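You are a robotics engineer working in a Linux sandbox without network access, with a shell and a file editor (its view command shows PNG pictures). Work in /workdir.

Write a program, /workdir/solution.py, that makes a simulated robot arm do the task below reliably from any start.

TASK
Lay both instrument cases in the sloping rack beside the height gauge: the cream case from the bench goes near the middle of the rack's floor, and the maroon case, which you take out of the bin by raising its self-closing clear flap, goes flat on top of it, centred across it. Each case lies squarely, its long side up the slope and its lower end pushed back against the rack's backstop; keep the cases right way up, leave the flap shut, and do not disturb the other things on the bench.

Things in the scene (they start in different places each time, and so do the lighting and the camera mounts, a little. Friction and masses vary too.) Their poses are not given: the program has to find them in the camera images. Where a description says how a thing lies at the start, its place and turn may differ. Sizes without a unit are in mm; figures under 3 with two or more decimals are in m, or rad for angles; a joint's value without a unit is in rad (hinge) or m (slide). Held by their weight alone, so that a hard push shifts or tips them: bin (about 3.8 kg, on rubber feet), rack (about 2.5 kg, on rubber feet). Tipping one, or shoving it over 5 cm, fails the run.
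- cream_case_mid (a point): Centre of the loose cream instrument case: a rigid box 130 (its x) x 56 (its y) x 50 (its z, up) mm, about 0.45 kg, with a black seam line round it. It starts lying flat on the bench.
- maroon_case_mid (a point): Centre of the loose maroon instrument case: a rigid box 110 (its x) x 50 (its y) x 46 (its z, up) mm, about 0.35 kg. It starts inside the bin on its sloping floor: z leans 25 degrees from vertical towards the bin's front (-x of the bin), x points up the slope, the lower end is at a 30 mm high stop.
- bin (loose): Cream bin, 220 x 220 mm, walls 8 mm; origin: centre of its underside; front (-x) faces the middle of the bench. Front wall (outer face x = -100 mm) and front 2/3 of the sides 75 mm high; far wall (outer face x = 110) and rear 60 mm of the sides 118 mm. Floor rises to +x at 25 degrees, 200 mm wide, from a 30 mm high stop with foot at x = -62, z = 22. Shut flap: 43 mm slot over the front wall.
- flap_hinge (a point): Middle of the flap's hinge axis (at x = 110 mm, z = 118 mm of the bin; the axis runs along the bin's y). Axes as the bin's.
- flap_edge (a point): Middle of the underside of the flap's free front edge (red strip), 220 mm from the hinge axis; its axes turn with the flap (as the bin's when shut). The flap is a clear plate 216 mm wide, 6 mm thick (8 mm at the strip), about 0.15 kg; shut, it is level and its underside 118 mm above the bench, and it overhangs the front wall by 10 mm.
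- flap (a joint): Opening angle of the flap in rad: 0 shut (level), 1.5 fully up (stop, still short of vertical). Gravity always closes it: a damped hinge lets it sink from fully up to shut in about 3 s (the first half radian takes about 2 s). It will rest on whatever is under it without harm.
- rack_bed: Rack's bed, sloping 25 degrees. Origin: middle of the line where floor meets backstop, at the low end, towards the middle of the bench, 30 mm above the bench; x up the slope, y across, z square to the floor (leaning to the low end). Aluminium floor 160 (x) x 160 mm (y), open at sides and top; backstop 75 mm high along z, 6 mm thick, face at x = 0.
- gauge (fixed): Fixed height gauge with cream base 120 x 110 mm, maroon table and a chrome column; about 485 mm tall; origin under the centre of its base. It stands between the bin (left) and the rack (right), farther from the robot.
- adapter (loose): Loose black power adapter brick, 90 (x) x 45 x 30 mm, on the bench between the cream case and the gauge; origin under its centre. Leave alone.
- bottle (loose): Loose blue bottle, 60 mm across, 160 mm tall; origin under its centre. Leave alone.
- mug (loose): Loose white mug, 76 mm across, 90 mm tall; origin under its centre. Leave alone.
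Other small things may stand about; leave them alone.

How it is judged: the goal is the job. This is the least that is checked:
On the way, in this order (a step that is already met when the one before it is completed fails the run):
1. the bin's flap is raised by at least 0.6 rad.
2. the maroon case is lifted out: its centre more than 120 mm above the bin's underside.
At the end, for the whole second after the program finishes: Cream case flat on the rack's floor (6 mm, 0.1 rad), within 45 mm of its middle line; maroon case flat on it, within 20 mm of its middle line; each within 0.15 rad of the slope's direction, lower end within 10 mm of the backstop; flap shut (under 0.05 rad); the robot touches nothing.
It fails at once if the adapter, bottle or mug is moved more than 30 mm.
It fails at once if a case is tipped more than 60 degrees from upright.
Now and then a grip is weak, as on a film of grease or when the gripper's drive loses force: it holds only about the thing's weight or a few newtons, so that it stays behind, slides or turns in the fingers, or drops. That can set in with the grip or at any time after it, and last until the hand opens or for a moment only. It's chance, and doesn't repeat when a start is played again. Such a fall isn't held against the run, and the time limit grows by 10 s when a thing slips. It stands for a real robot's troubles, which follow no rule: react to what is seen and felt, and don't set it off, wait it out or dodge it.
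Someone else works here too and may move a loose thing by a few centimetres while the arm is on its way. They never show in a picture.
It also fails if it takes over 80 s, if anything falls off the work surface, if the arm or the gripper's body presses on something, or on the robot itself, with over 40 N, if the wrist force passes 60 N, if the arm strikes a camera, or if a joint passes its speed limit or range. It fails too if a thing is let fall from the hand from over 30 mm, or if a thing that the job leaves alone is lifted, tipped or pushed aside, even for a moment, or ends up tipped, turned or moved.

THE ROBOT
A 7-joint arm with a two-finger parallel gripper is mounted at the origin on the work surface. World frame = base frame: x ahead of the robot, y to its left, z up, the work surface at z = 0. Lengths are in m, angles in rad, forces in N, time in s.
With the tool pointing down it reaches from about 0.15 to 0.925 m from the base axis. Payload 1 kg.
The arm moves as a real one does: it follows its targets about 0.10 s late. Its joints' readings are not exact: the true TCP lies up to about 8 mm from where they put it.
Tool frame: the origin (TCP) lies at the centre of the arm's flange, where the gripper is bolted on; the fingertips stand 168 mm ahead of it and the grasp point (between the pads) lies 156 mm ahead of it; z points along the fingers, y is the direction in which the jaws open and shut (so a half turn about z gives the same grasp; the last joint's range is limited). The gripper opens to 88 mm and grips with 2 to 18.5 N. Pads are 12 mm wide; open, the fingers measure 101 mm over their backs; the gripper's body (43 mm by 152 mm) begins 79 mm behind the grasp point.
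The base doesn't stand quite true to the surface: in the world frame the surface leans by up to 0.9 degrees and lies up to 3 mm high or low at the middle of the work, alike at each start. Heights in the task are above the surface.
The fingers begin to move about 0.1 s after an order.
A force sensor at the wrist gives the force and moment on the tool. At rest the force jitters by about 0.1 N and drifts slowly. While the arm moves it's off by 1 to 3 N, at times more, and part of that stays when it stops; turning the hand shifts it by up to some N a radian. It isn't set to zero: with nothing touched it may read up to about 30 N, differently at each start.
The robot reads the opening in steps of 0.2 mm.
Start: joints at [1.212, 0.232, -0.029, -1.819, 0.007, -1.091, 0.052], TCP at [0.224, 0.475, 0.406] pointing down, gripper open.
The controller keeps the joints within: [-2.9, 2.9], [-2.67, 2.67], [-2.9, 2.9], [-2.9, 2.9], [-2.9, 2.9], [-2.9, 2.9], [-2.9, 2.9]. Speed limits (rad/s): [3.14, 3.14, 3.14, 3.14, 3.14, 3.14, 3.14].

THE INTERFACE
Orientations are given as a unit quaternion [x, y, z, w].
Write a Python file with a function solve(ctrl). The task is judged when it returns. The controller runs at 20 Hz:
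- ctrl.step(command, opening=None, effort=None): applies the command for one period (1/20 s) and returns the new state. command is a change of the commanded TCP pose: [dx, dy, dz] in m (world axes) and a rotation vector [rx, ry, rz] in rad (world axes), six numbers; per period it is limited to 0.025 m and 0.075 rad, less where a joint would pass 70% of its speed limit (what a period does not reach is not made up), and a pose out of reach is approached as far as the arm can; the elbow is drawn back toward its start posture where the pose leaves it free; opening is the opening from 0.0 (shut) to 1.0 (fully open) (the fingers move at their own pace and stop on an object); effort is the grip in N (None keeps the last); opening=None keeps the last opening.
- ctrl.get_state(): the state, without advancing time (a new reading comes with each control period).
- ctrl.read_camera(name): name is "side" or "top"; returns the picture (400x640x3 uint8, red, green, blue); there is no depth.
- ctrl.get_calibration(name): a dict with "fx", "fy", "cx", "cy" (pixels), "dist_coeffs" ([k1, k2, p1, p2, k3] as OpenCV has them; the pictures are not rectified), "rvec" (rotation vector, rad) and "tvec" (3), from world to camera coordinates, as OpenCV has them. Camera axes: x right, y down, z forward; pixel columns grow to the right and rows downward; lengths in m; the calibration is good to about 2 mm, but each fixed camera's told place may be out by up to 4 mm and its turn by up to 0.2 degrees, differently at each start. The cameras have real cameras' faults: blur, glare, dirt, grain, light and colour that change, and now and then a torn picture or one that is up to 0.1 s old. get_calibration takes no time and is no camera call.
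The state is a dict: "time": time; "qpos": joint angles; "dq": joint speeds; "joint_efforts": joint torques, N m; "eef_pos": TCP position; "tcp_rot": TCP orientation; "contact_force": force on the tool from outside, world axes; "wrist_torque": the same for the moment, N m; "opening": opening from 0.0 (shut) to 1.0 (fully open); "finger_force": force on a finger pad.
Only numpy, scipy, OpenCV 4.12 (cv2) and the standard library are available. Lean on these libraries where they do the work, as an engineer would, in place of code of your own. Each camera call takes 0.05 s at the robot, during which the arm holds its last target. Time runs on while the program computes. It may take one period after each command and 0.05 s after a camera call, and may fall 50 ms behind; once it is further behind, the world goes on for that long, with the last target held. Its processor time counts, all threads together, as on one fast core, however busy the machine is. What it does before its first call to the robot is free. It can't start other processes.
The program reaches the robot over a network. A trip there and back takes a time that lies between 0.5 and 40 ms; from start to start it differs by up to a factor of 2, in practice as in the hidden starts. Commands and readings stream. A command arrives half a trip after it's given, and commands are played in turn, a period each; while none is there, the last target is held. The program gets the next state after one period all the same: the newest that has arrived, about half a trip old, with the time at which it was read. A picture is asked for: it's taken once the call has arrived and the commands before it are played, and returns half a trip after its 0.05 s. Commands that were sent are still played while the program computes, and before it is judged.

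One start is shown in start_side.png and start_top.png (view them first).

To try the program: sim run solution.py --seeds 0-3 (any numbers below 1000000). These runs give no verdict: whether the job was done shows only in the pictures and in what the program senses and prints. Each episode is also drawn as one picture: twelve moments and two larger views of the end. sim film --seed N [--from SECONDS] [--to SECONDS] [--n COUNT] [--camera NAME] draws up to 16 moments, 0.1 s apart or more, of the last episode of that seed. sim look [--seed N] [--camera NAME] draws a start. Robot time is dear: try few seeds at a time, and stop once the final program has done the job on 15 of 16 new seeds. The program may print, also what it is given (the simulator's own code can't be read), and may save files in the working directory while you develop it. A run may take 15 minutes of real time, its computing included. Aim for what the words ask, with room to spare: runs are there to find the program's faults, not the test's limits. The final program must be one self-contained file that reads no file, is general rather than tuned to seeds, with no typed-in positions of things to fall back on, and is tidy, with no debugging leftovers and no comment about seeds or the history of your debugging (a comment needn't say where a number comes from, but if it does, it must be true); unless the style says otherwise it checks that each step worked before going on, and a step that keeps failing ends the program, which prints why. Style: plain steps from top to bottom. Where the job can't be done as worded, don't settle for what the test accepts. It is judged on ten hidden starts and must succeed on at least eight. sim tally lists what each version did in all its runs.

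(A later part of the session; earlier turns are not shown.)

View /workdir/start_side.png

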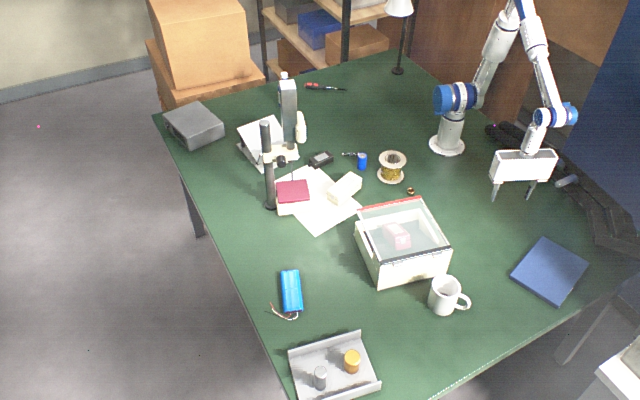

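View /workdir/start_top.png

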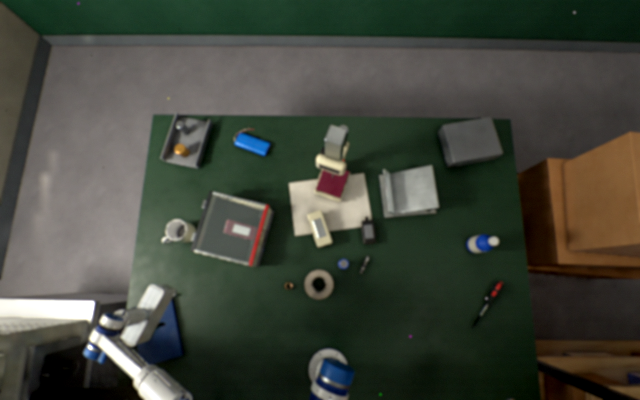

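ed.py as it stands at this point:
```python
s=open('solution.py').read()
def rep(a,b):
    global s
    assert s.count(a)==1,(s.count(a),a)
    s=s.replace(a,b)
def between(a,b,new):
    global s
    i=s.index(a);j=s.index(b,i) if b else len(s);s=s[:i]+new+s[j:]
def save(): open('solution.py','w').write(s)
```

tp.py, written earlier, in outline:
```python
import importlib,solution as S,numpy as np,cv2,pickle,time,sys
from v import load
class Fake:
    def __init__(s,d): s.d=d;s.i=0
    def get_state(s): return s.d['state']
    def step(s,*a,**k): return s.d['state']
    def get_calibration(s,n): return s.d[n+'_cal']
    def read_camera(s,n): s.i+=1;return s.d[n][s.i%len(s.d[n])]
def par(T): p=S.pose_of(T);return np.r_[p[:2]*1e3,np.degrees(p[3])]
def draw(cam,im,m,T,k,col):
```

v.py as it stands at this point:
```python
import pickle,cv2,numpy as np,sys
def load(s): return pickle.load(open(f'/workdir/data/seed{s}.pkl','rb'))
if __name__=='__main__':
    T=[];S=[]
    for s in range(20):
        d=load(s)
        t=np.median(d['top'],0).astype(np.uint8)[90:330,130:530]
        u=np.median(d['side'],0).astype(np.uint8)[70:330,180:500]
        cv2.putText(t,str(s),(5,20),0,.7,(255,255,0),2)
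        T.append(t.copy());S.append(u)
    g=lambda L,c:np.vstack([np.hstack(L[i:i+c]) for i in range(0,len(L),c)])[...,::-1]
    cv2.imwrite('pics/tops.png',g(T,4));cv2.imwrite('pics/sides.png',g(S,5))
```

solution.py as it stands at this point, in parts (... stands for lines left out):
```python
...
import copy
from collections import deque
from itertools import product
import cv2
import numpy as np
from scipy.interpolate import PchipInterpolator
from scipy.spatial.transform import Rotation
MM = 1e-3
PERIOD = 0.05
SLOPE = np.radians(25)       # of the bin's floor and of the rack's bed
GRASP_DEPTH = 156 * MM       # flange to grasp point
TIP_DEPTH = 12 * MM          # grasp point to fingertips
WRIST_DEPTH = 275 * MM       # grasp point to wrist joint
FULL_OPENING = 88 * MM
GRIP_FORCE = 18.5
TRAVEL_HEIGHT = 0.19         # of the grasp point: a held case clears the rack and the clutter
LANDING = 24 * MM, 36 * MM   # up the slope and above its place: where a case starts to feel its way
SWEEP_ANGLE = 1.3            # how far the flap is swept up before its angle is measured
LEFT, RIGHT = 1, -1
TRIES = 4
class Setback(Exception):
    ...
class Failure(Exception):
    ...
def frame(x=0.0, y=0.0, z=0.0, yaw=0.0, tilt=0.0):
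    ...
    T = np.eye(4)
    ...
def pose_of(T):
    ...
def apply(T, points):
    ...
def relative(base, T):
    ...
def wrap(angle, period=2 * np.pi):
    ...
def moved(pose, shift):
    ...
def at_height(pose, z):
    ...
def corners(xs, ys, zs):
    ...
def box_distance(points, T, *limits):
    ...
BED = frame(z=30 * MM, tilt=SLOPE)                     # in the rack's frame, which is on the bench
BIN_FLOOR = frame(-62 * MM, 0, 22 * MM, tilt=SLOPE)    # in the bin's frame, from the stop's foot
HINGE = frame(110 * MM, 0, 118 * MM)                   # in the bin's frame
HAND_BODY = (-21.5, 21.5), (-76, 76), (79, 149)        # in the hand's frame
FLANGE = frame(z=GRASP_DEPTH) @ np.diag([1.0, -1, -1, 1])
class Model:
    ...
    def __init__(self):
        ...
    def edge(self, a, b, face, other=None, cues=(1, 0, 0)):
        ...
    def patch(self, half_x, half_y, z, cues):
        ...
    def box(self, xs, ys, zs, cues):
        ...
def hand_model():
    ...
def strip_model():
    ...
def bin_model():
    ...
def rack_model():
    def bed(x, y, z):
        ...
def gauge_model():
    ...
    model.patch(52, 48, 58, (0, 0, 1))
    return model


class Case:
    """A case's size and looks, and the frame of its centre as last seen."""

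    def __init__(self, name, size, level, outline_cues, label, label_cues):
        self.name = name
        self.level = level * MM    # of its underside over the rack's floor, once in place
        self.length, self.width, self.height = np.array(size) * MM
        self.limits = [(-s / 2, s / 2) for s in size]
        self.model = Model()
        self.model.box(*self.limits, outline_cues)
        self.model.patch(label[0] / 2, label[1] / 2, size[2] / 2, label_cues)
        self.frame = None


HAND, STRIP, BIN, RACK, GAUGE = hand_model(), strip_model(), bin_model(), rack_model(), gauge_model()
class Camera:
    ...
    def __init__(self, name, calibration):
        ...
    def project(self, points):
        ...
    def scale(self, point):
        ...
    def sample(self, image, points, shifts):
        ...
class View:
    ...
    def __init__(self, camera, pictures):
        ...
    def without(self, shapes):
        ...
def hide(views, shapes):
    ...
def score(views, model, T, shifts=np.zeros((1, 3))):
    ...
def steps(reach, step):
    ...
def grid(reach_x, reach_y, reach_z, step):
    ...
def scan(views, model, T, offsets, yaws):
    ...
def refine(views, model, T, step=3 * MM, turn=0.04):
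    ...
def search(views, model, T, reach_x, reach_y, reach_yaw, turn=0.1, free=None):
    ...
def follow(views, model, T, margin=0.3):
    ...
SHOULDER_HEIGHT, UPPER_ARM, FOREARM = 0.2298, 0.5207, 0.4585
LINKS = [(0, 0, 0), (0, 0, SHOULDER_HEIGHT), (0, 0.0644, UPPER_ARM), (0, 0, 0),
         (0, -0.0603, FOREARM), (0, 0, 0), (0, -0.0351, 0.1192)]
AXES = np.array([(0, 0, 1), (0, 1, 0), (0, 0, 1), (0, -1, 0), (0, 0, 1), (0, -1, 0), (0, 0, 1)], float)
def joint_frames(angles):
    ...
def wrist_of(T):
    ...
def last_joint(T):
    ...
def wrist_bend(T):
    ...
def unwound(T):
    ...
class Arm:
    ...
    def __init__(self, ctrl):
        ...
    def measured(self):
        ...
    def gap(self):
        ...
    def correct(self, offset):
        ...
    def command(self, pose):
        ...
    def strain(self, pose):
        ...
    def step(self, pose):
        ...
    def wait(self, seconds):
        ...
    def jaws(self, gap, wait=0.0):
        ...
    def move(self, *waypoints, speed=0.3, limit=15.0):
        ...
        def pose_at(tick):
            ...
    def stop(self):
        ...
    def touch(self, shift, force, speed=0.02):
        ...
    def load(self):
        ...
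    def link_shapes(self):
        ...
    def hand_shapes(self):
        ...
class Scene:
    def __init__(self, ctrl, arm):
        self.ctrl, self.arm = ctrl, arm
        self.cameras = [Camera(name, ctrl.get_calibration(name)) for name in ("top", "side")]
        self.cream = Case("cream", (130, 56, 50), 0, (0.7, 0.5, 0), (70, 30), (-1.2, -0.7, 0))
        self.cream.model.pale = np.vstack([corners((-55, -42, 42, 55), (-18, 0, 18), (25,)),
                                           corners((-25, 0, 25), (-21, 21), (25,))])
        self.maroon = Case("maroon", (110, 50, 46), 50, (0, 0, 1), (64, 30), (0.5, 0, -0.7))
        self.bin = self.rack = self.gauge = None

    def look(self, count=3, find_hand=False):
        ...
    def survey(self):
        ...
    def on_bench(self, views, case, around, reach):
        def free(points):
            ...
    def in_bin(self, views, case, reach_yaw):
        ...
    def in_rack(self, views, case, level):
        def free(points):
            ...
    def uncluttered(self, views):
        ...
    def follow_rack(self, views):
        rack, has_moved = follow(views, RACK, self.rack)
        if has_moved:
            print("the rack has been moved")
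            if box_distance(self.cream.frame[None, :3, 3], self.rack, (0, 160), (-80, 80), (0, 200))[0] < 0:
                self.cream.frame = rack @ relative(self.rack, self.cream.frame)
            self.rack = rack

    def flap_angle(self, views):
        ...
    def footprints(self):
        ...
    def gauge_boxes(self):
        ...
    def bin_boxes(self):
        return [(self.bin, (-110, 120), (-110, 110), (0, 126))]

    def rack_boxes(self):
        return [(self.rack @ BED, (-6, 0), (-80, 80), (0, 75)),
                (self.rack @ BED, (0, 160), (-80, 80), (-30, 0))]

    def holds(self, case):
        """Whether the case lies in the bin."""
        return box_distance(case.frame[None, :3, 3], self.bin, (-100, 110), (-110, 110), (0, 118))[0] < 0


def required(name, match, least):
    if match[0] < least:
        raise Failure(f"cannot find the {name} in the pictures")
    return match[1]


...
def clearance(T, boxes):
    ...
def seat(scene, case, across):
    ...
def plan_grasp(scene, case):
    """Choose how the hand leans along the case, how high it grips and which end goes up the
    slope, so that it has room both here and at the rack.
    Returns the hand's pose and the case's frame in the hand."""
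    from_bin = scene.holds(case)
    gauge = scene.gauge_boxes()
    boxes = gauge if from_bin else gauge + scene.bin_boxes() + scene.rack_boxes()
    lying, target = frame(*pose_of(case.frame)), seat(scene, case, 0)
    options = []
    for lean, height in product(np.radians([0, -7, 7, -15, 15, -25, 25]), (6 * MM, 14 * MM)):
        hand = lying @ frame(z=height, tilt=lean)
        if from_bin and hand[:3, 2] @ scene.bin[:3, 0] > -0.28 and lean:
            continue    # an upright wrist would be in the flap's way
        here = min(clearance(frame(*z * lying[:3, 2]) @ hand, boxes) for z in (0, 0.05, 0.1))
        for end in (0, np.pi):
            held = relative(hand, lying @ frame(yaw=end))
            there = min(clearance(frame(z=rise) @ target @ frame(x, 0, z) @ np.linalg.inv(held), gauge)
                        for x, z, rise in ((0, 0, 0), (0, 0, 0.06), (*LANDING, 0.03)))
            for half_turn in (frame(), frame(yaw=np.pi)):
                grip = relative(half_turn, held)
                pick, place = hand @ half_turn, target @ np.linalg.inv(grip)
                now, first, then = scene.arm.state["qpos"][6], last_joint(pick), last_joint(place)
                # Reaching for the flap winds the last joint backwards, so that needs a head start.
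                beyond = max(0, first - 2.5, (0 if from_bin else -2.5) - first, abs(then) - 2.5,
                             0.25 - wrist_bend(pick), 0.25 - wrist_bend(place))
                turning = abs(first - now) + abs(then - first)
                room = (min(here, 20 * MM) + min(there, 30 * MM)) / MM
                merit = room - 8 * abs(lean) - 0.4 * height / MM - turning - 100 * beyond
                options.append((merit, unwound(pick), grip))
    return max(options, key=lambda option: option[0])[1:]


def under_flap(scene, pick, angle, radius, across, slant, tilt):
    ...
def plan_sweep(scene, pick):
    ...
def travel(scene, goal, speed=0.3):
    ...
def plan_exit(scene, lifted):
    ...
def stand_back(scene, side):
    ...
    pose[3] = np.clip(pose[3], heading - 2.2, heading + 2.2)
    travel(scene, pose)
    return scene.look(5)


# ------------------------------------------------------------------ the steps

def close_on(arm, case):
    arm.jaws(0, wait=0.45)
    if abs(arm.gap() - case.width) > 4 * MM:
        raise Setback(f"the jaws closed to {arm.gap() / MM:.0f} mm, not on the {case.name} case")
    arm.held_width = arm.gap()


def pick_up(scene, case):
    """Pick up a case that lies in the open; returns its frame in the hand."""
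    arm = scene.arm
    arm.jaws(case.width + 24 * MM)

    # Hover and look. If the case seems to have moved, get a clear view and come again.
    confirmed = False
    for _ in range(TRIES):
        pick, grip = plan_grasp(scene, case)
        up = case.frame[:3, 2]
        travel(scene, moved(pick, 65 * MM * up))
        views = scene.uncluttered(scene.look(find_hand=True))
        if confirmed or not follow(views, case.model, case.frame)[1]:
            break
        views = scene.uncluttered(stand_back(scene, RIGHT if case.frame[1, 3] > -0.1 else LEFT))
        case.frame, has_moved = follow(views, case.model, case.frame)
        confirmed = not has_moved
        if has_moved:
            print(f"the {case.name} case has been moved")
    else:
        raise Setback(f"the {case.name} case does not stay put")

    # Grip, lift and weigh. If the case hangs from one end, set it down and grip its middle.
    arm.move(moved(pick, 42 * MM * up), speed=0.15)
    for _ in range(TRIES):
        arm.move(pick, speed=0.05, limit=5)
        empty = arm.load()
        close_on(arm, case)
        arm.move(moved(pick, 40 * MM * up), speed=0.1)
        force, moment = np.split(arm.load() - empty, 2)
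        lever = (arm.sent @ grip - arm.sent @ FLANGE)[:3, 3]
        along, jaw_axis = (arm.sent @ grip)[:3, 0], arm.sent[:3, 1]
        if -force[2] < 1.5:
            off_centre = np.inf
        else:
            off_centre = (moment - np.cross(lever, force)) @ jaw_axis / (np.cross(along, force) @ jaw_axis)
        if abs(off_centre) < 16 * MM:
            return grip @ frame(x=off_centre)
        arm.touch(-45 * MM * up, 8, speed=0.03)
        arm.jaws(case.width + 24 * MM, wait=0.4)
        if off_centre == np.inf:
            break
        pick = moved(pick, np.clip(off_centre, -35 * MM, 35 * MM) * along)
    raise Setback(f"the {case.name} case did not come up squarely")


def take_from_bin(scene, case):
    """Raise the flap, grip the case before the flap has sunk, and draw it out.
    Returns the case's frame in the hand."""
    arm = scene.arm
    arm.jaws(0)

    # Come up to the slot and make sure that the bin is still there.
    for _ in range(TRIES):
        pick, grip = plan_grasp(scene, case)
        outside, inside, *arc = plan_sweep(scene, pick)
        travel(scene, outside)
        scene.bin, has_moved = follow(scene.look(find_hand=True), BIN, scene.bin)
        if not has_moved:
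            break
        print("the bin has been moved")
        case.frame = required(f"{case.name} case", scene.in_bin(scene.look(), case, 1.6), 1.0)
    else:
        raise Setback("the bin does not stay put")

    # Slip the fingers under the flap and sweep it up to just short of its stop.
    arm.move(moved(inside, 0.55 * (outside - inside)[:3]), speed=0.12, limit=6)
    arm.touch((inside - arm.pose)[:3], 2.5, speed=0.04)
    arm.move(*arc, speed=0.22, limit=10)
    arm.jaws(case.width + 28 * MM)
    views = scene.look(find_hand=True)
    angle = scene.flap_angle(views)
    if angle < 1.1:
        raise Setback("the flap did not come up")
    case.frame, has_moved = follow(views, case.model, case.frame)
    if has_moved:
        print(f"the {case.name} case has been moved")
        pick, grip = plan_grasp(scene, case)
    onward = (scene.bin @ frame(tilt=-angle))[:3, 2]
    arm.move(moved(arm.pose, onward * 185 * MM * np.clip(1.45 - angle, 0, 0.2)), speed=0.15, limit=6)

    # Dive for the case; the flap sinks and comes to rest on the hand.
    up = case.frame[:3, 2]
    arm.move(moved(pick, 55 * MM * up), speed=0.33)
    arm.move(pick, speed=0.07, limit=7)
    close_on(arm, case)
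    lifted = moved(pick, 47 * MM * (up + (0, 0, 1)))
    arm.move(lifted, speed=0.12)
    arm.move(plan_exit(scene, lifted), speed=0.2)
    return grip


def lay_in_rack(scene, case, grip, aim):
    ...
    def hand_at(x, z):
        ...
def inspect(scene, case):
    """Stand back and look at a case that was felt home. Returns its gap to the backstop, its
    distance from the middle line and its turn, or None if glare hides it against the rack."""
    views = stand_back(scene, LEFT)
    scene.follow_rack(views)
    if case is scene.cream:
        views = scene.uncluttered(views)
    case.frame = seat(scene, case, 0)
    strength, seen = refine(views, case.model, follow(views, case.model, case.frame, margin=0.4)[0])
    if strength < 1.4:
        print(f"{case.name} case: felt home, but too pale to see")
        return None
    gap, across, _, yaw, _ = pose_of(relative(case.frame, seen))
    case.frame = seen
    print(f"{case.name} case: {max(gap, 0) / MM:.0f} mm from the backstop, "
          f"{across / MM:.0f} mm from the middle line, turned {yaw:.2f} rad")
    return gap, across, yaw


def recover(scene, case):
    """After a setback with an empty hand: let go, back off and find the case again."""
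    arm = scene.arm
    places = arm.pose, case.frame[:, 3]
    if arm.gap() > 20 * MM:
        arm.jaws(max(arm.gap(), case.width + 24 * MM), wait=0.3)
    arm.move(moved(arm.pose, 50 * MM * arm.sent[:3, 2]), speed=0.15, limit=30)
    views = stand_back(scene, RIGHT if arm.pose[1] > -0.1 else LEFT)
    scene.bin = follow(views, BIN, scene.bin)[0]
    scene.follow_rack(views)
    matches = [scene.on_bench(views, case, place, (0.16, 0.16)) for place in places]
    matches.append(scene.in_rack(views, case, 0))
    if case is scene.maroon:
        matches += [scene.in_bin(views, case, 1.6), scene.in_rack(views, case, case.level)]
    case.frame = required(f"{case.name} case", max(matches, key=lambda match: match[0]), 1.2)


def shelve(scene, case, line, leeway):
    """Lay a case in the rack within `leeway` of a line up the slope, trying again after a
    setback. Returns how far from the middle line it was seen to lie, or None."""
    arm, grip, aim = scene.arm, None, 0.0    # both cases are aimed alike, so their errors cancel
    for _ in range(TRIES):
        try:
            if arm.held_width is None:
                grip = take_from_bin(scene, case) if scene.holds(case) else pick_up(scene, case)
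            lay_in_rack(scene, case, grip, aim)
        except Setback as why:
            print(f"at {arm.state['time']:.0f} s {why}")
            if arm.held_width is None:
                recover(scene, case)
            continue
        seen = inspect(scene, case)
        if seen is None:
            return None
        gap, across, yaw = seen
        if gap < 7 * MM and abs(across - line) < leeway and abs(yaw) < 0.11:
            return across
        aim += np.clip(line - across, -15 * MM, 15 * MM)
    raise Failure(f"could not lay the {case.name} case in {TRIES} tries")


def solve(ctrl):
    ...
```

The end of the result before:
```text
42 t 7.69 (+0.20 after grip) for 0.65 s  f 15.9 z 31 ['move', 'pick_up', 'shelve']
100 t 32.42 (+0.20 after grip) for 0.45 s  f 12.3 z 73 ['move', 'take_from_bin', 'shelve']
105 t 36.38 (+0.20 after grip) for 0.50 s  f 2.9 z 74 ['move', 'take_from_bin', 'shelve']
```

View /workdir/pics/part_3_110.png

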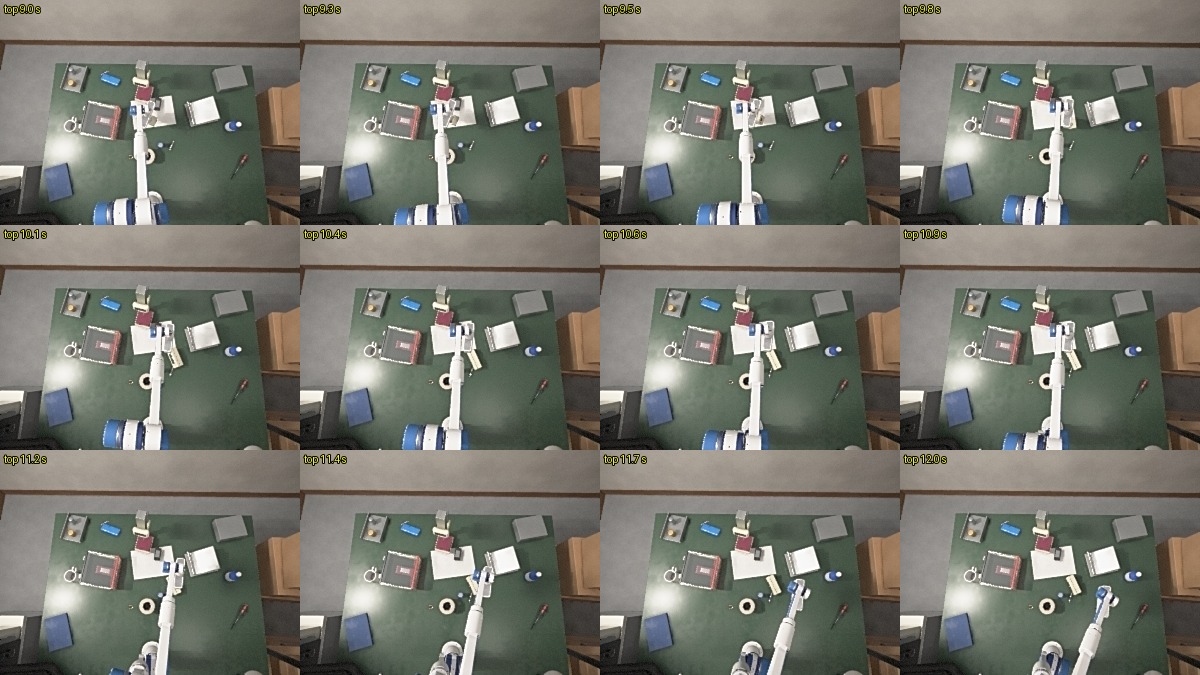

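```bash
cd /workdir; python3 - <<'E'
from ed import *
between("    # Grip, lift and weigh.","def take_from_bin",'''    arm.move(moved(pick, 42 * MM * up), speed=0.15)
    arm.move(pick, speed=0.05, limit=5)
    return grip_and_weigh(arm, case, grip, find_middle=True)


''')
rep("def pick_up(scene, case):",'''def grip_and_weigh(arm, case, grip, find_middle):
    """Close the jaws and lift the case a little. Set it down and grip again if the grip is weak,
    or if the case hangs from one end. Returns its frame in the hand."""
    up, along = case.frame[:3, 2], (arm.sent @ grip)[:3, 0]
    pick = arm.pose
    for _ in range(TRIES):
        empty = arm.load()
        close_on(arm, case)
        arm.move(moved(pick, 15 * MM * up), speed=0.06)
        force, moment = np.split(arm.load() - empty, 2)
        off_centre = 0.0
        if -force[2] < 0.5 * case.weight or arm.state["finger_force"] < 0.9 * GRIP_FORCE:
            print(f"the grip on the {case.name} case is weak")
        else:
            if find_middle:
                lever, jaw_axis = (arm.sent @ grip - arm.sent @ FLANGE)[:3, 3], arm.sent[:3, 1]
                off_centre = (moment - np.cross(lever, force)) @ jaw_axis / (np.cross(along, force) @ jaw_axis)
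            if abs(off_centre) < 16 * MM:
                return grip @ frame(x=off_centre)
            print(f"the {case.name} case hangs from one end")
        arm.touch(-15 * MM * up, 8, speed=0.03)
        arm.jaws(case.width + 24 * MM, wait=0.4)
        pick = moved(pick, np.clip(off_centre, -35 * MM, 35 * MM) * along)
        arm.move(pick, speed=0.06, limit=6)
    raise Setback(f"the {case.name} case does not come up")


def pick_up(scene, case):''')
rep("    close_on(arm, case)\n    lifted = moved(pick,","    grip_and_weigh(arm, case, grip, find_middle=False)    # the flap's push would falsify the moment\n    lifted = moved(pick,")
rep("def __init__(self, name, size, level, outline_cues, label, label_cues):\n        self.name = name\n","def __init__(self, name, size, mass, level, outline_cues, label, label_cues):\n        self.name, self.weight = name, 9.81 * mass\n")
rep("(130, 56, 50), 0, (0.7","(130, 56, 50), 0.45, 0, (0.7");rep("(110, 50, 46), 50, (0, 0, 1)","(110, 50, 46), 0.35, 50, (0, 0, 1)")
rep('''    if case is scene.maroon:
        matches +=''','''    if case is scene.cream and scene.over_rack(places[0]):
        # Glare may hide it there; failing a better match, it lies below where it was lost.
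        below = seat(scene, case, relative(scene.rack, frame(*places[0]))[1, 3])
        matches.append((1.8, follow(scene.uncluttered(views), case.model, below)[0]))
    if case is scene.maroon:
        matches +=''')
rep("            if box_distance(self.cream.frame[None, :3, 3], self.rack, (0, 160), (-80, 80), (0, 200))[0] < 0:","            if self.over_rack(self.cream.frame[:, 3]):")
between("    def holds(self","def required",'''    def over_rack(self, point):
        return box_distance(point[None, :3], self.rack, (0, 145), (-80, 80), (0, 300))[0] < 0

    def inside_bin(self, point):
        return box_distance(point[None, :3], self.bin, (-100, 110), (-110, 110), (0, 118))[0] < 0


''')
import ed
ed.s=ed.s.replace("scene.holds(case)","scene.inside_bin(case.frame[:, 3])").replace("{max(gap, 0) / MM:.0f}","{gap / MM:.0f}")
save()
E
cat > t15.py <<'E'
import solution as S,numpy as np,pickle
from tp import Fake
from v import load
m=S.Model();m.box((-45,45),(-22.5,22.5),(-15,15),(-1,0,0));m.patch(25,13,15,(1,0,0));out=[]
for s in range(60):
    d=load(s);c=Fake(d);sc=S.Scene(c,S.Arm(c));sc.survey();V=sc.uncluttered(sc.look(5))
    v,T=S.search(V,m,S.frame(.6,0,.015),.2,.2,1.6)
    f=S.apply(sc.cream.frame,S.corners((-8,0,8),(-46.5,46.5),(-5,)))
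    body=S.apply(sc.cream.frame,S.corners(np.linspace(-65,65,14),(-28,0,28),(-5,)))
    g=lambda P:S.box_distance(P,T,(-45,45),(-22.5,22.5),(-15,15)).min()*1e3
    out.append((round(g(f)),round(g(body)),s,round(v,1),round((np.linalg.norm(f[:,:2]-(.378,-.052),axis=1).min()-.016)*1e3)))
print(sorted(out)[:12]);print(sorted(out,key=lambda x:x[1])[:6]);print(sorted(out,key=lambda x:x[4])[:8])
E
OMP_NUM_THREADS=1 OPENBLAS_NUM_THREADS=1 python3 t15.py; cat solution.py
```

```text
[(21, 40, 59, np.float64(3.4), 9), (27, 46, 7, np.float64(4.1), 81), (31, 47, 55, np.float64(4.3), 88), (31, 50, 3, np.float64(2.9), 134), (39, 54, 1, np.float64(1.7), 110), (42, 19, 26, np.float64(2.8), 52), (45, 39, 39, np.float64(2.1), 81), (49, 67, 56, np.float64(2.6), 56), (51, 67, 46, np.float64(1.9), 181), (52, 70, 49, np.float64(3.7), 197), (54, 72, 17, np.float64(4.1), 114), (60, 74, 5, np.float64(2.2), 105)]
[(67, 16, 44, np.float64(2.1), 90), (42, 19, 26, np.float64(2.8), 52), (88, 32, 53, np.float64(4.1), 94), (61, 34, 10, np.float64(3.9), 51), (61, 38, 20, np.float64(3.9), 130), (62, 38, 36, np.float64(2.2), 77)]
[(68, 41, 51, np.float64(2.4), -8), (68, 70, 37, np.float64(3.1), 8), (21, 40, 59, np.float64(3.4), 9), (131, 86, 14, np.float64(2.0), 12), (81, 67, 45, np.float64(3.5), 13), (209, 167, 12, np.float64(1.8), 22), (91, 83, 47, np.float64(3.7), 37), (217, 194, 43, np.float64(2.8), 41)]
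"""Lay the cream case in the sloping rack, then the maroon case from the bin on top of it.

Things are found by matching edge models against both cameras. Each case is set down and
pushed to the backstop by feel, and the result is checked in the pictures.

Frames are 4x4 matrices. A hand pose is [x, y, z, yaw, tilt] of the grasp point, with the jaws
level; its frame has z up towards the wrist. Models are written in mm, the rest in m and rad.
"""
import copy
from collections import deque
from itertools import product

import cv2
import numpy as np
from scipy.interpolate import PchipInterpolator
from scipy.spatial.transform import Rotation

MM = 1e-3
PERIOD = 0.05
SLOPE = np.radians(25)       # of the bin's floor and of the rack's bed
GRASP_DEPTH = 156 * MM       # flange to grasp point
TIP_DEPTH = 12 * MM          # grasp point to fingertips
WRIST_DEPTH = 275 * MM       # grasp point to wrist joint
FULL_OPENING = 88 * MM
GRIP_FORCE = 18.5
TRAVEL_HEIGHT = 0.19         # of the grasp point: a held case clears the rack and the clutter
LANDING = 24 * MM, 36 * MM   # up the slope and above its place: where a case starts to feel its way
SWEEP_ANGLE = 1.3            # how far the flap is swept up before its angle is measured
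LEFT, RIGHT = 1, -1
TRIES = 4


class Setback(Exception):
    """A step did not work and may be tried again."""


class Failure(Exception):
    """The job cannot go on."""


# ------------------------------------------------------------------ geometry

def frame(x=0.0, y=0.0, z=0.0, yaw=0.0, tilt=0.0):
    """Frame turned by yaw about the vertical, with its x axis then raised by tilt."""
    T = np.eye(4)
    T[:3, :3] = Rotation.from_euler("ZY", [yaw, -tilt]).as_matrix()
    T[:3, 3] = x, y, z
    return T


def pose_of(T):
    """The [x, y, z, yaw, tilt] nearest to a frame."""
    return np.r_[T[:3, 3], np.arctan2(-T[0, 1], T[1, 1]), np.arcsin(T[2, 0])]


def apply(T, points):
    return np.asarray(points) @ T[:3, :3].T + T[:3, 3]


def relative(base, T):
    return np.linalg.inv(base) @ T


def wrap(angle, period=2 * np.pi):
    return (angle + period / 2) % period - period / 2


def moved(pose, shift):
    return np.r_[pose[:3] + shift, pose[3:]]


def at_height(pose, z):
    return np.r_[pose[:2], z, pose[3:]]


def corners(xs, ys, zs):
    return np.array([(x, y, z) for x in xs for y in ys for z in zs]) * MM


def box_distance(points, T, *limits):
    """Signed distance of points from a box whose x, y and z limits are in mm of frame T."""
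    limits = np.array(limits) * MM
    excess = np.abs(apply(np.linalg.inv(T), points) - limits.mean(1)) - np.ptp(limits, axis=1) / 2
    return np.linalg.norm(np.maximum(excess, 0), axis=1) + np.minimum(excess.max(1), 0)


BED = frame(z=30 * MM, tilt=SLOPE)                     # in the rack's frame, which is on the bench
BIN_FLOOR = frame(-62 * MM, 0, 22 * MM, tilt=SLOPE)    # in the bin's frame, from the stop's foot
HINGE = frame(110 * MM, 0, 118 * MM)                   # in the bin's frame
HAND_BODY = (-21.5, 21.5), (-76, 76), (79, 149)        # in the hand's frame
FLANGE = frame(z=GRASP_DEPTH) @ np.diag([1.0, -1, -1, 1])


# ------------------------------------------------------------------ edge models

class Model:
    """Points along a thing's edges. An edge counts where it is an outline: `face` is turned to
    the camera and `other` is not. `cues` weigh how much brighter, yellower and redder the thing
    is than what lies beyond the edge. `pale` points must not look like the bare bench."""

    def __init__(self):
        self.rows = np.empty((0, 15))
        self.pale = np.empty((0, 3))

    def edge(self, a, b, face, other=None, cues=(1, 0, 0)):
        """Seen from outside, the face lies to the left of a -> b."""
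        a, b, face = np.array(a, float), np.array(b, float), np.array(face, float)
        length = np.linalg.norm(b - a)
        count = max(3, round(length / 12))
        rest = np.r_[(b - a) / length, face, -face if other is None else other,
                     np.array(cues) * length / count / 100]
        rows = [np.r_[(a + (i + 0.5) / count * (b - a)) * MM, rest] for i in range(count)]
        self.rows = np.vstack([self.rows, rows])

    def patch(self, half_x, half_y, z, cues):
        ring = [(sx * half_x, sy * half_y, z) for sx, sy in ((-1, -1), (1, -1), (1, 1), (-1, 1))]
        for i in range(4):
            self.edge(ring[i - 1], ring[i], (0, 0, 1), cues=cues)

    def box(self, xs, ys, zs, cues):
        limits = np.array([xs, ys, zs], float)
        middle, half = limits.mean(1), np.ptp(limits, axis=1) / 2
        normals = np.vstack([np.eye(3), -np.eye(3)])
        for face in normals:
            for other in normals:
                if face @ other == 0:
                    centre, along = middle + (face + other) * half, np.cross(face, other) * half
                    self.edge(centre - along, centre + along, face, other, cues)


def hand_model():
    model = Model()
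    model.box(*HAND_BODY, (1, 0, 0))
    return model


def strip_model():
    """The flap's red strip, in the hinge's frame."""
    model = Model()
    model.box((-220, -204), (-108, 108), (0, 8), (0, 0, 1))
    return model


def bin_model():
    model = Model()
    model.box((-110, -94), (-108, 108), (118, 126), (0, 0, 1))
    model.edge((110, -110, 0), (110, 110, 0), (1, 0, 0))
    model.edge((110, 110, 0), (110, 110, 118), (1, 0, 0), (0, 1, 0))
    model.edge((110, -110, 118), (110, -110, 0), (1, 0, 0), (0, -1, 0))
    model.edge((110, 110, 0), (-100, 110, 0), (0, 1, 0))
    model.edge((-100, -110, 0), (110, -110, 0), (0, -1, 0))
    model.edge((95, 109, 124), (-94, 109, 124), (0, 0, 1), (0, 1, 0), (0.5, 0, 0))
    model.edge((-94, -109, 124), (95, -109, 124), (0, 0, 1), (0, -1, 0), (0.5, 0, 0))
    return model


def rack_model():
    def bed(x, y, z):
        return apply(BED, np.array([x, y, z]) * MM) / MM

    model, up = Model(), BED[:3, 2]
    model.edge(bed(30, -80, 0), bed(160, -80, 0), up)
    model.edge(bed(160, -80, 0), bed(160, 80, 0), up)
    model.edge(bed(160, 80, 0), bed(30, 80, 0), up)
    model.edge(bed(-3, -80, 0), bed(-3, -80, 75), (-1, 0, 0))
    model.edge(bed(-6, 80, 75), bed(-6, -80, 75), up, cues=(0.5, 0, 0))
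    model.edge((60, 85, 4), (-41, 85, 4), (0, 0, 1))        # base plate
    model.edge((-41, 85, 4), (-41, -85, 4), (0, 0, 1))
    model.edge((-41, -85, 4), (-5, -85, 4), (0, 0, 1))
    model.pale = apply(BED, corners((70, 110, 145), (-68, -50, 50, 68), (0,)))
    return model


def gauge_model():
    """The gauge's maroon table."""
    model = Model()
    model.patch(52, 48, 58, (0, 0, 1))
    return model


class Case:
    """A case's size and looks, and the frame of its centre as last seen."""

    def __init__(self, name, size, mass, level, outline_cues, label, label_cues):
        self.name, self.weight = name, 9.81 * mass
        self.level = level * MM    # of its underside over the rack's floor, once in place
        self.length, self.width, self.height = np.array(size) * MM
        self.limits = [(-s / 2, s / 2) for s in size]
        self.model = Model()
        self.model.box(*self.limits, outline_cues)
        self.model.patch(label[0] / 2, label[1] / 2, size[2] / 2, label_cues)
        self.frame = None


HAND, STRIP, BIN, RACK, GAUGE = hand_model(), strip_model(), bin_model(), rack_model(), gauge_model()


# ------------------------------------------------------------------ pictures and matching

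class Camera:
    """A pinhole camera for the undistorted part of the picture that shows the work."""

    def __init__(self, name, calibration):
        c = calibration
        K = np.array([[c["fx"], 0, c["cx"]], [0, c["fy"], c["cy"]], [0, 0, 1]])
        R = cv2.Rodrigues(np.asarray(c["rvec"], float))[0]
        self.name, self.focal = name, c["fx"]
        self.centre = -R.T @ np.asarray(c["tvec"], float)
        self.matrix = K @ R
        work = self.project(corners((150, 850), (-550, 550), (0, 350)))
        low, high = (np.clip(p, 0, (640, 400)).astype(int) for p in (work.min(0), work.max(0)))
        cropped = K.copy()
        cropped[:2, 2] -= low
        self.matrix = cropped @ R
        self.maps = cv2.initUndistortRectifyMap(K, np.asarray(c["dist_coeffs"], float), None,
                                                cropped, tuple(high - low), cv2.CV_32FC1)

    def project(self, points):
        h = (points - self.centre) @ self.matrix.T
        return h[:, :2] / h[:, 2:]

    def scale(self, point):
        """Pixels per metre at a point."""
        return self.focal / np.linalg.norm(point - self.centre)

    def sample(self, image, points, shifts):
        """The image's values at the points, one row for each shift of them."""
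        a = ((points - self.centre) @ self.matrix.T).astype(np.float32)
        b = (shifts @ self.matrix.T).astype(np.float32)
        u, v, w = (b[:, i:i + 1] + a[:, i] for i in range(3))
        return cv2.remap(image, u / w, v / w, cv2.INTER_LINEAR)


class View:
    """Averaged pictures as gradient images, scaled so that any clear edge peaks near 1."""

    def __init__(self, camera, pictures):
        self.camera = camera
        rgb = np.mean([cv2.remap(p, *camera.maps, cv2.INTER_LINEAR) for p in pictures], 0,
                      dtype=np.float32)
        r, g, b = cv2.split(cv2.GaussianBlur(rgb, (0, 0), 0.6))
        grey = (r + g + b) / 3
        bench = float(np.median(grey[::4, ::4]))
        bright = grey / (bench + 50) - 0.35 * np.log(275 - grey)    # stretches the highlights
        yellow = (r + g - 2 * b) / (grey + 25)
        red = 2 * (r - g) / (grey + 25)
        self.gradients = []
        for channel, noise in ((bright, 0.02), (yellow, 0.015), (red, 0.03)):
            dx, dy = (cv2.Scharr(channel, -1, *order, scale=1 / 32) for order in ((1, 0), (0, 1)))
            peak = cv2.dilate(cv2.magnitude(dx, dy), np.ones((3, 3)))
            peak = cv2.GaussianBlur(peak, (0, 0), 0.7) + noise
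            self.gradients.append(cv2.merge([dx / peak, dy / peak]))
        dark = 1.6 - 4 * (grey - bench) / min(256 - bench, 2.5 * bench)
        green = 3 * red / min(float(np.median(red[::4, ::4])), -0.08) - 1.3
        self.bare = np.clip(np.maximum(dark, green), 0, 1)    # 1 where it looks like the bench

    def without(self, shapes):
        """A copy that gives no evidence behind the shapes, each the hull of (points, radius)."""
        seen = np.ones(self.bare.shape, np.float32)
        for points, radius in shapes:
            hull = cv2.convexHull(np.round(self.camera.project(points)).astype(np.int32))
            cv2.fillConvexPoly(seen, hull, 0)
            cv2.polylines(seen, [hull], True, 0, int(2 * radius * self.camera.scale(points[-1])) + 3)
        view = copy.copy(self)
        both = cv2.merge([seen, seen])
        view.gradients = [gradient * both for gradient in self.gradients]
        view.bare = self.bare * seen
        return view


def hide(views, shapes):
    return [view.without(shapes) for view in views]


def score(views, model, T, shifts=np.zeros((1, 3))):
    """Evidence for the model at frame T plus each shift; 100 mm of clear edge gives about 0.7."""
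    total = np.zeros(len(shifts))
    R, origin = T[:3, :3], T[:3, 3]
    point, along, face, other, cues = np.split(model.rows, 5, axis=1)
    for view in views:
        camera = view.camera
        eye = (camera.centre - origin) @ R - point
        shown = ((face * eye).sum(1) > 0) & ((other * eye).sum(1) <= 0)
        points = apply(T, point[shown])
        tangent = camera.project(points + MM * along[shown] @ R.T) - camera.project(points)
        length = np.linalg.norm(tangent, axis=1, keepdims=True) + 1e-9
        weights = cues[shown] * np.minimum(1, length / (MM * camera.scale(origin)))
        for gradient, weight in zip(view.gradients, weights.T):
            used = weight != 0
            if used.any():
                tx, ty = ((tangent / length)[used].T * np.sign(weight[used])).astype(np.float32)
                gx, gy = cv2.split(camera.sample(gradient, points[used], shifts))
                match = np.maximum(gx * ty - gy * tx - 1.5 * np.abs(gx * tx + gy * ty), 0)
                total += np.einsum("ij,j", match, np.abs(weight[used]).astype(np.float32))
        if len(model.pale):
            bare = camera.sample(view.bare, apply(T, model.pale), shifts)
            total -= 0.5 * np.abs(weights).sum() * bare.mean(1)
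    return total


def steps(reach, step):
    count = int(reach / step + 1e-6)
    return step * np.arange(-count, count + 1)


def grid(reach_x, reach_y, reach_z, step):
    axes = [steps(reach, step) for reach in (reach_x, reach_y, reach_z)]
    return np.stack(np.meshgrid(*axes), -1).reshape(-1, 3)


def scan(views, model, T, offsets, yaws):
    shifts = offsets @ T[:3, :3].T
    return np.array([score(views, model, T @ frame(yaw=yaw), shifts) for yaw in yaws])


def refine(views, model, T, step=3 * MM, turn=0.04):
    """Best (score, frame) near T, sliding and turning in T's own plane."""
    for _ in range(3):
        offsets, yaws = grid(2 * step, 2 * step, 0, step), turn * np.arange(-2, 3)
        scores = scan(views, model, T, offsets, yaws)
        i, j = np.unravel_index(scores.argmax(), scores.shape)
        T = T @ frame(*offsets[j], yaws[i])
        step, turn = step / 2.5, turn / 2.5
    return scores.max(), T


def search(views, model, T, reach_x, reach_y, reach_yaw, turn=0.1, free=None):
    """Best (score, frame) in a window of T's plane; `free` tells which places are possible."""
    offsets, yaws = grid(reach_x, reach_y, 0, 6 * MM), steps(reach_yaw, turn)
    if free is not None:
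        offsets = offsets[free(apply(T, offsets))]
    scores = scan(views, model, T, offsets, yaws)
    found = []
    for _ in range(4):
        i, j = np.unravel_index(scores.argmax(), scores.shape)
        found.append(refine(views, model, T @ frame(*offsets[j], yaws[i]), turn=turn / 2.5))
        near = np.linalg.norm(offsets - offsets[j], axis=1) < 15 * MM
        scores[np.ix_(np.abs(yaws - yaws[i]) < 0.3, near)] = -np.inf
    return max(found, key=lambda match: match[0])
< truncated lines 343-686 >
...ist would be in the flap's way
        here = min(clearance(frame(*z * lying[:3, 2]) @ hand, boxes) for z in (0, 0.05, 0.1))
        for end in (0, np.pi):
            held = relative(hand, lying @ frame(yaw=end))
            there = min(clearance(frame(z=rise) @ target @ frame(x, 0, z) @ np.linalg.inv(held), gauge)
                        for x, z, rise in ((0, 0, 0), (0, 0, 0.06), (*LANDING, 0.03)))
            for half_turn in (frame(), frame(yaw=np.pi)):
                grip = relative(half_turn, held)
                pick, place = hand @ half_turn, target @ np.linalg.inv(grip)
                now, first, then = scene.arm.state["qpos"][6], last_joint(pick), last_joint(place)
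                # Reaching for the flap winds the last joint backwards, so that needs a head start.
                beyond = max(0, first - 2.5, (0 if from_bin else -2.5) - first, abs(then) - 2.5,
                             0.25 - wrist_bend(pick), 0.25 - wrist_bend(place))
                turning = abs(first - now) + abs(then - first)
                room = (min(here, 20 * MM) + min(there, 30 * MM)) / MM
                merit = room - 8 * abs(lean) - 0.4 * height / MM - turning - 100 * beyond
                options.append((merit, unwound(pick), grip))
    return max(options, key=lambda option: option[0])[1:]


def under_flap(scene, pick, angle, radius, across, slant, tilt):
    """Hand pose with the fingertips at that angle and radius round the hinge, pointing into the
    bin. Of the two half turns it takes the one that leads on to the pose `pick`."""
    tips = frame(-radius * np.cos(angle), across, radius * np.sin(angle), slant, tilt)
    pose = pose_of(scene.bin @ HINGE @ tips @ frame(z=TIP_DEPTH))
    if abs(wrap(pose[3] - pick[3])) > np.pi / 2:
        pose[3:] = pose[3] + np.pi, -pose[4]
    pose[3] = pick[3] + wrap(pose[3] - pick[3])
    return pose


def plan_sweep(scene, pick):
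    """Poses that bring the shut fingers up to the slot, into it, and up with the flap into line
    with the pose `pick`. The way in is chosen to keep clear of gauge, rack and the arm's base."""
    grasp = relative(scene.bin, frame(*pick))
    in_line = np.array([grasp[1, 3], 0, np.arcsin(-grasp[0, 2])])
    cream = (scene.cream.frame, *scene.cream.limits)
    boxes = scene.gauge_boxes() + scene.rack_boxes() + [cream]
    options = []
    for across, slant in product((0, 0.05, -0.05), (0, -0.25, -0.5, -0.75, 0.25)):
        entry = np.array([across, slant, np.radians(62)])
        inside = under_flap(scene, pick, -0.125, 205 * MM, *entry)
        outside = moved(inside, scene.bin[:3, :3] @ (-0.055, -0.055 * np.tan(slant), 0))
        sweep = [outside, inside]
        for angle in np.linspace(0.1, SWEEP_ANGLE, 8):
            # The fingers would jam if they slid under the flap while it is nearly shut.
            radius = np.interp(angle, (0.15, 0.7), (205 * MM, 185 * MM))
            share = np.interp(angle, (0.25, SWEEP_ANGLE), (0, 1))
            sweep.append(under_flap(scene, pick, angle, radius, *(entry + share * (in_line - entry))))
        checked = [moved(outside, (0, 0, z)) for z in (0.04, 0.09)] + sweep
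        room = min(clearance(frame(*pose), boxes) for pose in checked)
        reach = np.linalg.norm(apply(frame(*outside), (0, 0, WRIST_DEPTH))[:2])
        merit = min(room, 35 * MM) + 0.2 * min(reach, 0.36) - 0.01 * abs(slant) - 0.02 * abs(across - in_line[0])
        options.append((merit, sweep))
    return max(options, key=lambda option: option[0])[1]


def travel(scene, goal, speed=0.3):
    """Go up, across on the robot's side of the gauge, and down to the goal."""
    start = scene.arm.pose
    near = scene.gauge[0, 3] - 0.2
    route = [at_height(pose, max(pose[2], TRAVEL_HEIGHT)) for pose in (start, goal)]
    if abs(goal[1] - start[1]) > 0.05:
        route[1:1] = [np.r_[min(pose[0], near), pose[1:]] for pose in route]
    scene.arm.move(*route, goal, speed=speed)


def plan_exit(scene, lifted):
    """The pose at which a case lifted in the bin is out from under the flap: straight out over
    the front wall, or towards the robot if the gauge is in the way."""
    across = relative(scene.bin, frame(*lifted))[1, 3]
    options = []
    for angle in np.radians([1, 30, 60, 89]):
        distance = min(0.115 / np.cos(angle), (0.19 - across) / np.sin(angle))
        way = scene.bin[:3, :3] @ (-distance * np.cos(angle), distance * np.sin(angle), 0.01)
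        room = min(clearance(frame(*moved(lifted, share * way)), scene.gauge_boxes()) for share in (0.5, 1))
        options.append((min(room, 45 * MM) - 0.001 * angle, moved(lifted, way)))
    return max(options, key=lambda option: option[0])[1]


def stand_back(scene, side):
    """Take the hand, upright, to the left or right of the base, out of the way, and look."""
    pose = np.array([0.33, 0.25 * side, 0.22, scene.arm.pose[3], 0])
    heading = np.arctan2(pose[1], pose[0])
    pose[3] = np.clip(pose[3], heading - 2.2, heading + 2.2)
    travel(scene, pose)
    return scene.look(5)


# ------------------------------------------------------------------ the steps

def close_on(arm, case):
    arm.jaws(0, wait=0.45)
    if abs(arm.gap() - case.width) > 4 * MM:
        raise Setback(f"the jaws closed to {arm.gap() / MM:.0f} mm, not on the {case.name} case")
    arm.held_width = arm.gap()


def grip_and_weigh(arm, case, grip, find_middle):
    """Close the jaws and lift the case a little. Set it down and grip again if the grip is weak,
    or if the case hangs from one end. Returns its frame in the hand."""
    up, along = case.frame[:3, 2], (arm.sent @ grip)[:3, 0]
    pick = arm.pose
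    for _ in range(TRIES):
        empty = arm.load()
        close_on(arm, case)
        arm.move(moved(pick, 15 * MM * up), speed=0.06)
        force, moment = np.split(arm.load() - empty, 2)
        off_centre = 0.0
        if -force[2] < 0.5 * case.weight or arm.state["finger_force"] < 0.9 * GRIP_FORCE:
            print(f"the grip on the {case.name} case is weak")
        else:
            if find_middle:
                lever, jaw_axis = (arm.sent @ grip - arm.sent @ FLANGE)[:3, 3], arm.sent[:3, 1]
                off_centre = (moment - np.cross(lever, force)) @ jaw_axis / (np.cross(along, force) @ jaw_axis)
            if abs(off_centre) < 16 * MM:
                return grip @ frame(x=off_centre)
            print(f"the {case.name} case hangs from one end")
        arm.touch(-15 * MM * up, 8, speed=0.03)
        arm.jaws(case.width + 24 * MM, wait=0.4)
        pick = moved(pick, np.clip(off_centre, -35 * MM, 35 * MM) * along)
        arm.move(pick, speed=0.06, limit=6)
    raise Setback(f"the {case.name} case does not come up")


def pick_up(scene, case):
    """Pick up a case that lies in the open; returns its frame in the hand."""
    arm = scene.arm
    arm.jaws(case.width + 24 * MM)

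    # Hover and look. If the case seems to have moved, get a clear view and come again.
    confirmed = False
    for _ in range(TRIES):
        pick, grip = plan_grasp(scene, case)
        up = case.frame[:3, 2]
        travel(scene, moved(pick, 65 * MM * up))
        views = scene.uncluttered(scene.look(find_hand=True))
        if confirmed or not follow(views, case.model, case.frame)[1]:
            break
        views = scene.uncluttered(stand_back(scene, RIGHT if case.frame[1, 3] > -0.1 else LEFT))
        case.frame, has_moved = follow(views, case.model, case.frame)
        confirmed = not has_moved
        if has_moved:
            print(f"the {case.name} case has been moved")
    else:
        raise Setback(f"the {case.name} case does not stay put")

    arm.move(moved(pick, 42 * MM * up), speed=0.15)
    arm.move(pick, speed=0.05, limit=5)
    return grip_and_weigh(arm, case, grip, find_middle=True)


def take_from_bin(scene, case):
    """Raise the flap, grip the case before the flap has sunk, and draw it out.
    Returns the case's frame in the hand."""
    arm = scene.arm
    arm.jaws(0)

    # Come up to the slot and make sure that the bin is still there.
    for _ in range(TRIES):
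        pick, grip = plan_grasp(scene, case)
        outside, inside, *arc = plan_sweep(scene, pick)
        travel(scene, outside)
        scene.bin, has_moved = follow(scene.look(find_hand=True), BIN, scene.bin)
        if not has_moved:
            break
        print("the bin has been moved")
        case.frame = required(f"{case.name} case", scene.in_bin(scene.look(), case, 1.6), 1.0)
    else:
        raise Setback("the bin does not stay put")

    # Slip the fingers under the flap and sweep it up to just short of its stop.
    arm.move(moved(inside, 0.55 * (outside - inside)[:3]), speed=0.12, limit=6)
    arm.touch((inside - arm.pose)[:3], 2.5, speed=0.04)
    arm.move(*arc, speed=0.22, limit=10)
    arm.jaws(case.width + 28 * MM)
    views = scene.look(find_hand=True)
    angle = scene.flap_angle(views)
    if angle < 1.1:
        raise Setback("the flap did not come up")
    case.frame, has_moved = follow(views, case.model, case.frame)
    if has_moved:
        print(f"the {case.name} case has been moved")
        pick, grip = plan_grasp(scene, case)
    onward = (scene.bin @ frame(tilt=-angle))[:3, 2]
    arm.move(moved(arm.pose, onward * 185 * MM * np.clip(1.45 - angle, 0, 0.2)), speed=0.15, limit=6)

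    # Dive for the case; the flap sinks and comes to rest on the hand.
    up = case.frame[:3, 2]
    arm.move(moved(pick, 55 * MM * up), speed=0.33)
    arm.move(pick, speed=0.07, limit=7)
    grip_and_weigh(arm, case, grip, find_middle=False)    # the flap's push would falsify the moment
    lifted = moved(pick, 47 * MM * (up + (0, 0, 1)))
    arm.move(lifted, speed=0.12)
    arm.move(plan_exit(scene, lifted), speed=0.2)
    return grip


def lay_in_rack(scene, case, grip, aim):
    """Feel for the floor, slide down to the backstop, press the case flat and let go."""
    arm = scene.arm

    def hand_at(x, z):
        return unwound(seat(scene, case, aim) @ frame(x, 0, z) @ np.linalg.inv(grip))

    # Hover and make sure that the rack is still there.
    height = max(hand_at(*LANDING)[2] + 25 * MM, TRAVEL_HEIGHT)
    travel(scene, at_height(hand_at(*LANDING), height), speed=0.25)
    views = scene.look()
    held = (apply(arm.measured() @ grip, corners(*case.limits)), 3 * MM)
    scene.follow_rack(hide(views, [held]))
    slope, up = (scene.rack @ BED)[:3, 0], (scene.rack @ BED)[:3, 2]
    arm.move(at_height(hand_at(*LANDING), height), hand_at(*LANDING), speed=0.12, limit=10)

    # If a push does not build up, the case is sliding in the fingers: grip it afresh.
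    for _ in range(TRIES):
        arm.wait(0.2)
        landing = arm.touch(-52 * MM * up, 8, speed=0.025)
        if landing < 2:
            raise Setback("found no floor under the case")
        firm = landing > 8
        if firm:
            arm.move(moved(arm.pose, 3 * MM * up))
            arm.wait(0.15)
            firm = arm.touch(-46 * MM * slope, 4.5, speed=0.025) > 4.5
            firm &= arm.touch(-12 * MM * up, 6) > 6
        arm.jaws(case.width + 24 * MM, wait=0.4)
        if firm:
            arm.move(moved(arm.pose, (0, 0, 60 * MM)), speed=0.15)
            return
        print(f"the {case.name} case slid in the fingers")
        arm.move(hand_at(LANDING[0] / 2, 0), speed=0.1, limit=8)
        close_on(arm, case)
    raise Setback(f"could not push the {case.name} case home")


def inspect(scene, case):
    """Stand back and look at a case that was felt home. Returns its gap to the backstop, its
    distance from the middle line and its turn, or None if glare hides it against the rack."""
    views = stand_back(scene, LEFT)
    scene.follow_rack(views)
    if case is scene.cream:
        views = scene.uncluttered(views)
    case.frame = seat(scene, case, 0)
    strength, seen = refine(views, case.model, follow(views, case.model, case.frame, margin=0.4)[0])
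    if strength < 1.4:
        print(f"{case.name} case: felt home, but too pale to see")
        return None
    gap, across, _, yaw, _ = pose_of(relative(case.frame, seen))
    case.frame = seen
    print(f"{case.name} case: {gap / MM:.0f} mm from the backstop, "
          f"{across / MM:.0f} mm from the middle line, turned {yaw:.2f} rad")
    return gap, across, yaw


def recover(scene, case):
    """After a setback with an empty hand: let go, back off and find the case again."""
    arm = scene.arm
    places = arm.pose, case.frame[:, 3]
    if arm.gap() > 20 * MM:
        arm.jaws(max(arm.gap(), case.width + 24 * MM), wait=0.3)
    arm.move(moved(arm.pose, 50 * MM * arm.sent[:3, 2]), speed=0.15, limit=30)
    views = stand_back(scene, RIGHT if arm.pose[1] > -0.1 else LEFT)
    scene.bin = follow(views, BIN, scene.bin)[0]
    scene.follow_rack(views)
    matches = [scene.on_bench(views, case, place, (0.16, 0.16)) for place in places]
    matches.append(scene.in_rack(views, case, 0))
    if case is scene.cream and scene.over_rack(places[0]):
        # Glare may hide it there; failing a better match, it lies below where it was lost.
        below = seat(scene, case, relative(scene.rack, frame(*places[0]))[1, 3])
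        matches.append((1.8, follow(scene.uncluttered(views), case.model, below)[0]))
    if case is scene.maroon:
        matches += [scene.in_bin(views, case, 1.6), scene.in_rack(views, case, case.level)]
    case.frame = required(f"{case.name} case", max(matches, key=lambda match: match[0]), 1.2)


def shelve(scene, case, line, leeway):
    """Lay a case in the rack within `leeway` of a line up the slope, trying again after a
    setback. Returns how far from the middle line it was seen to lie, or None."""
    arm, grip, aim = scene.arm, None, 0.0    # both cases are aimed alike, so their errors cancel
    for _ in range(TRIES):
        try:
            if arm.held_width is None:
                grip = take_from_bin(scene, case) if scene.inside_bin(case.frame[:, 3]) else pick_up(scene, case)
            lay_in_rack(scene, case, grip, aim)
        except Setback as why:
            print(f"at {arm.state['time']:.0f} s {why}")
            if arm.held_width is None:
                recover(scene, case)
            continue
        seen = inspect(scene, case)
        if seen is None:
            return None
        gap, across, yaw = seen
        if gap < 7 * MM and abs(across - line) < leeway and abs(yaw) < 0.11:
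            return across
        aim += np.clip(line - across, -15 * MM, 15 * MM)
    raise Failure(f"could not lay the {case.name} case in {TRIES} tries")


def solve(ctrl):
    cv2.setNumThreads(1)
    scene = Scene(ctrl, Arm(ctrl))
    try:
        scene.survey()
        line = shelve(scene, scene.cream, 0.0, 25 * MM)
        if line is None:
            shelve(scene, scene.maroon, 0.0, 25 * MM)
        else:
            shelve(scene, scene.maroon, line, 13 * MM)
        if scene.flap_angle(scene.look()) > 0.05:
            raise Failure("the flap has not shut")
        print("done")
    except (Failure, Setback) as why:
        print(f"stopped: {why}")
```

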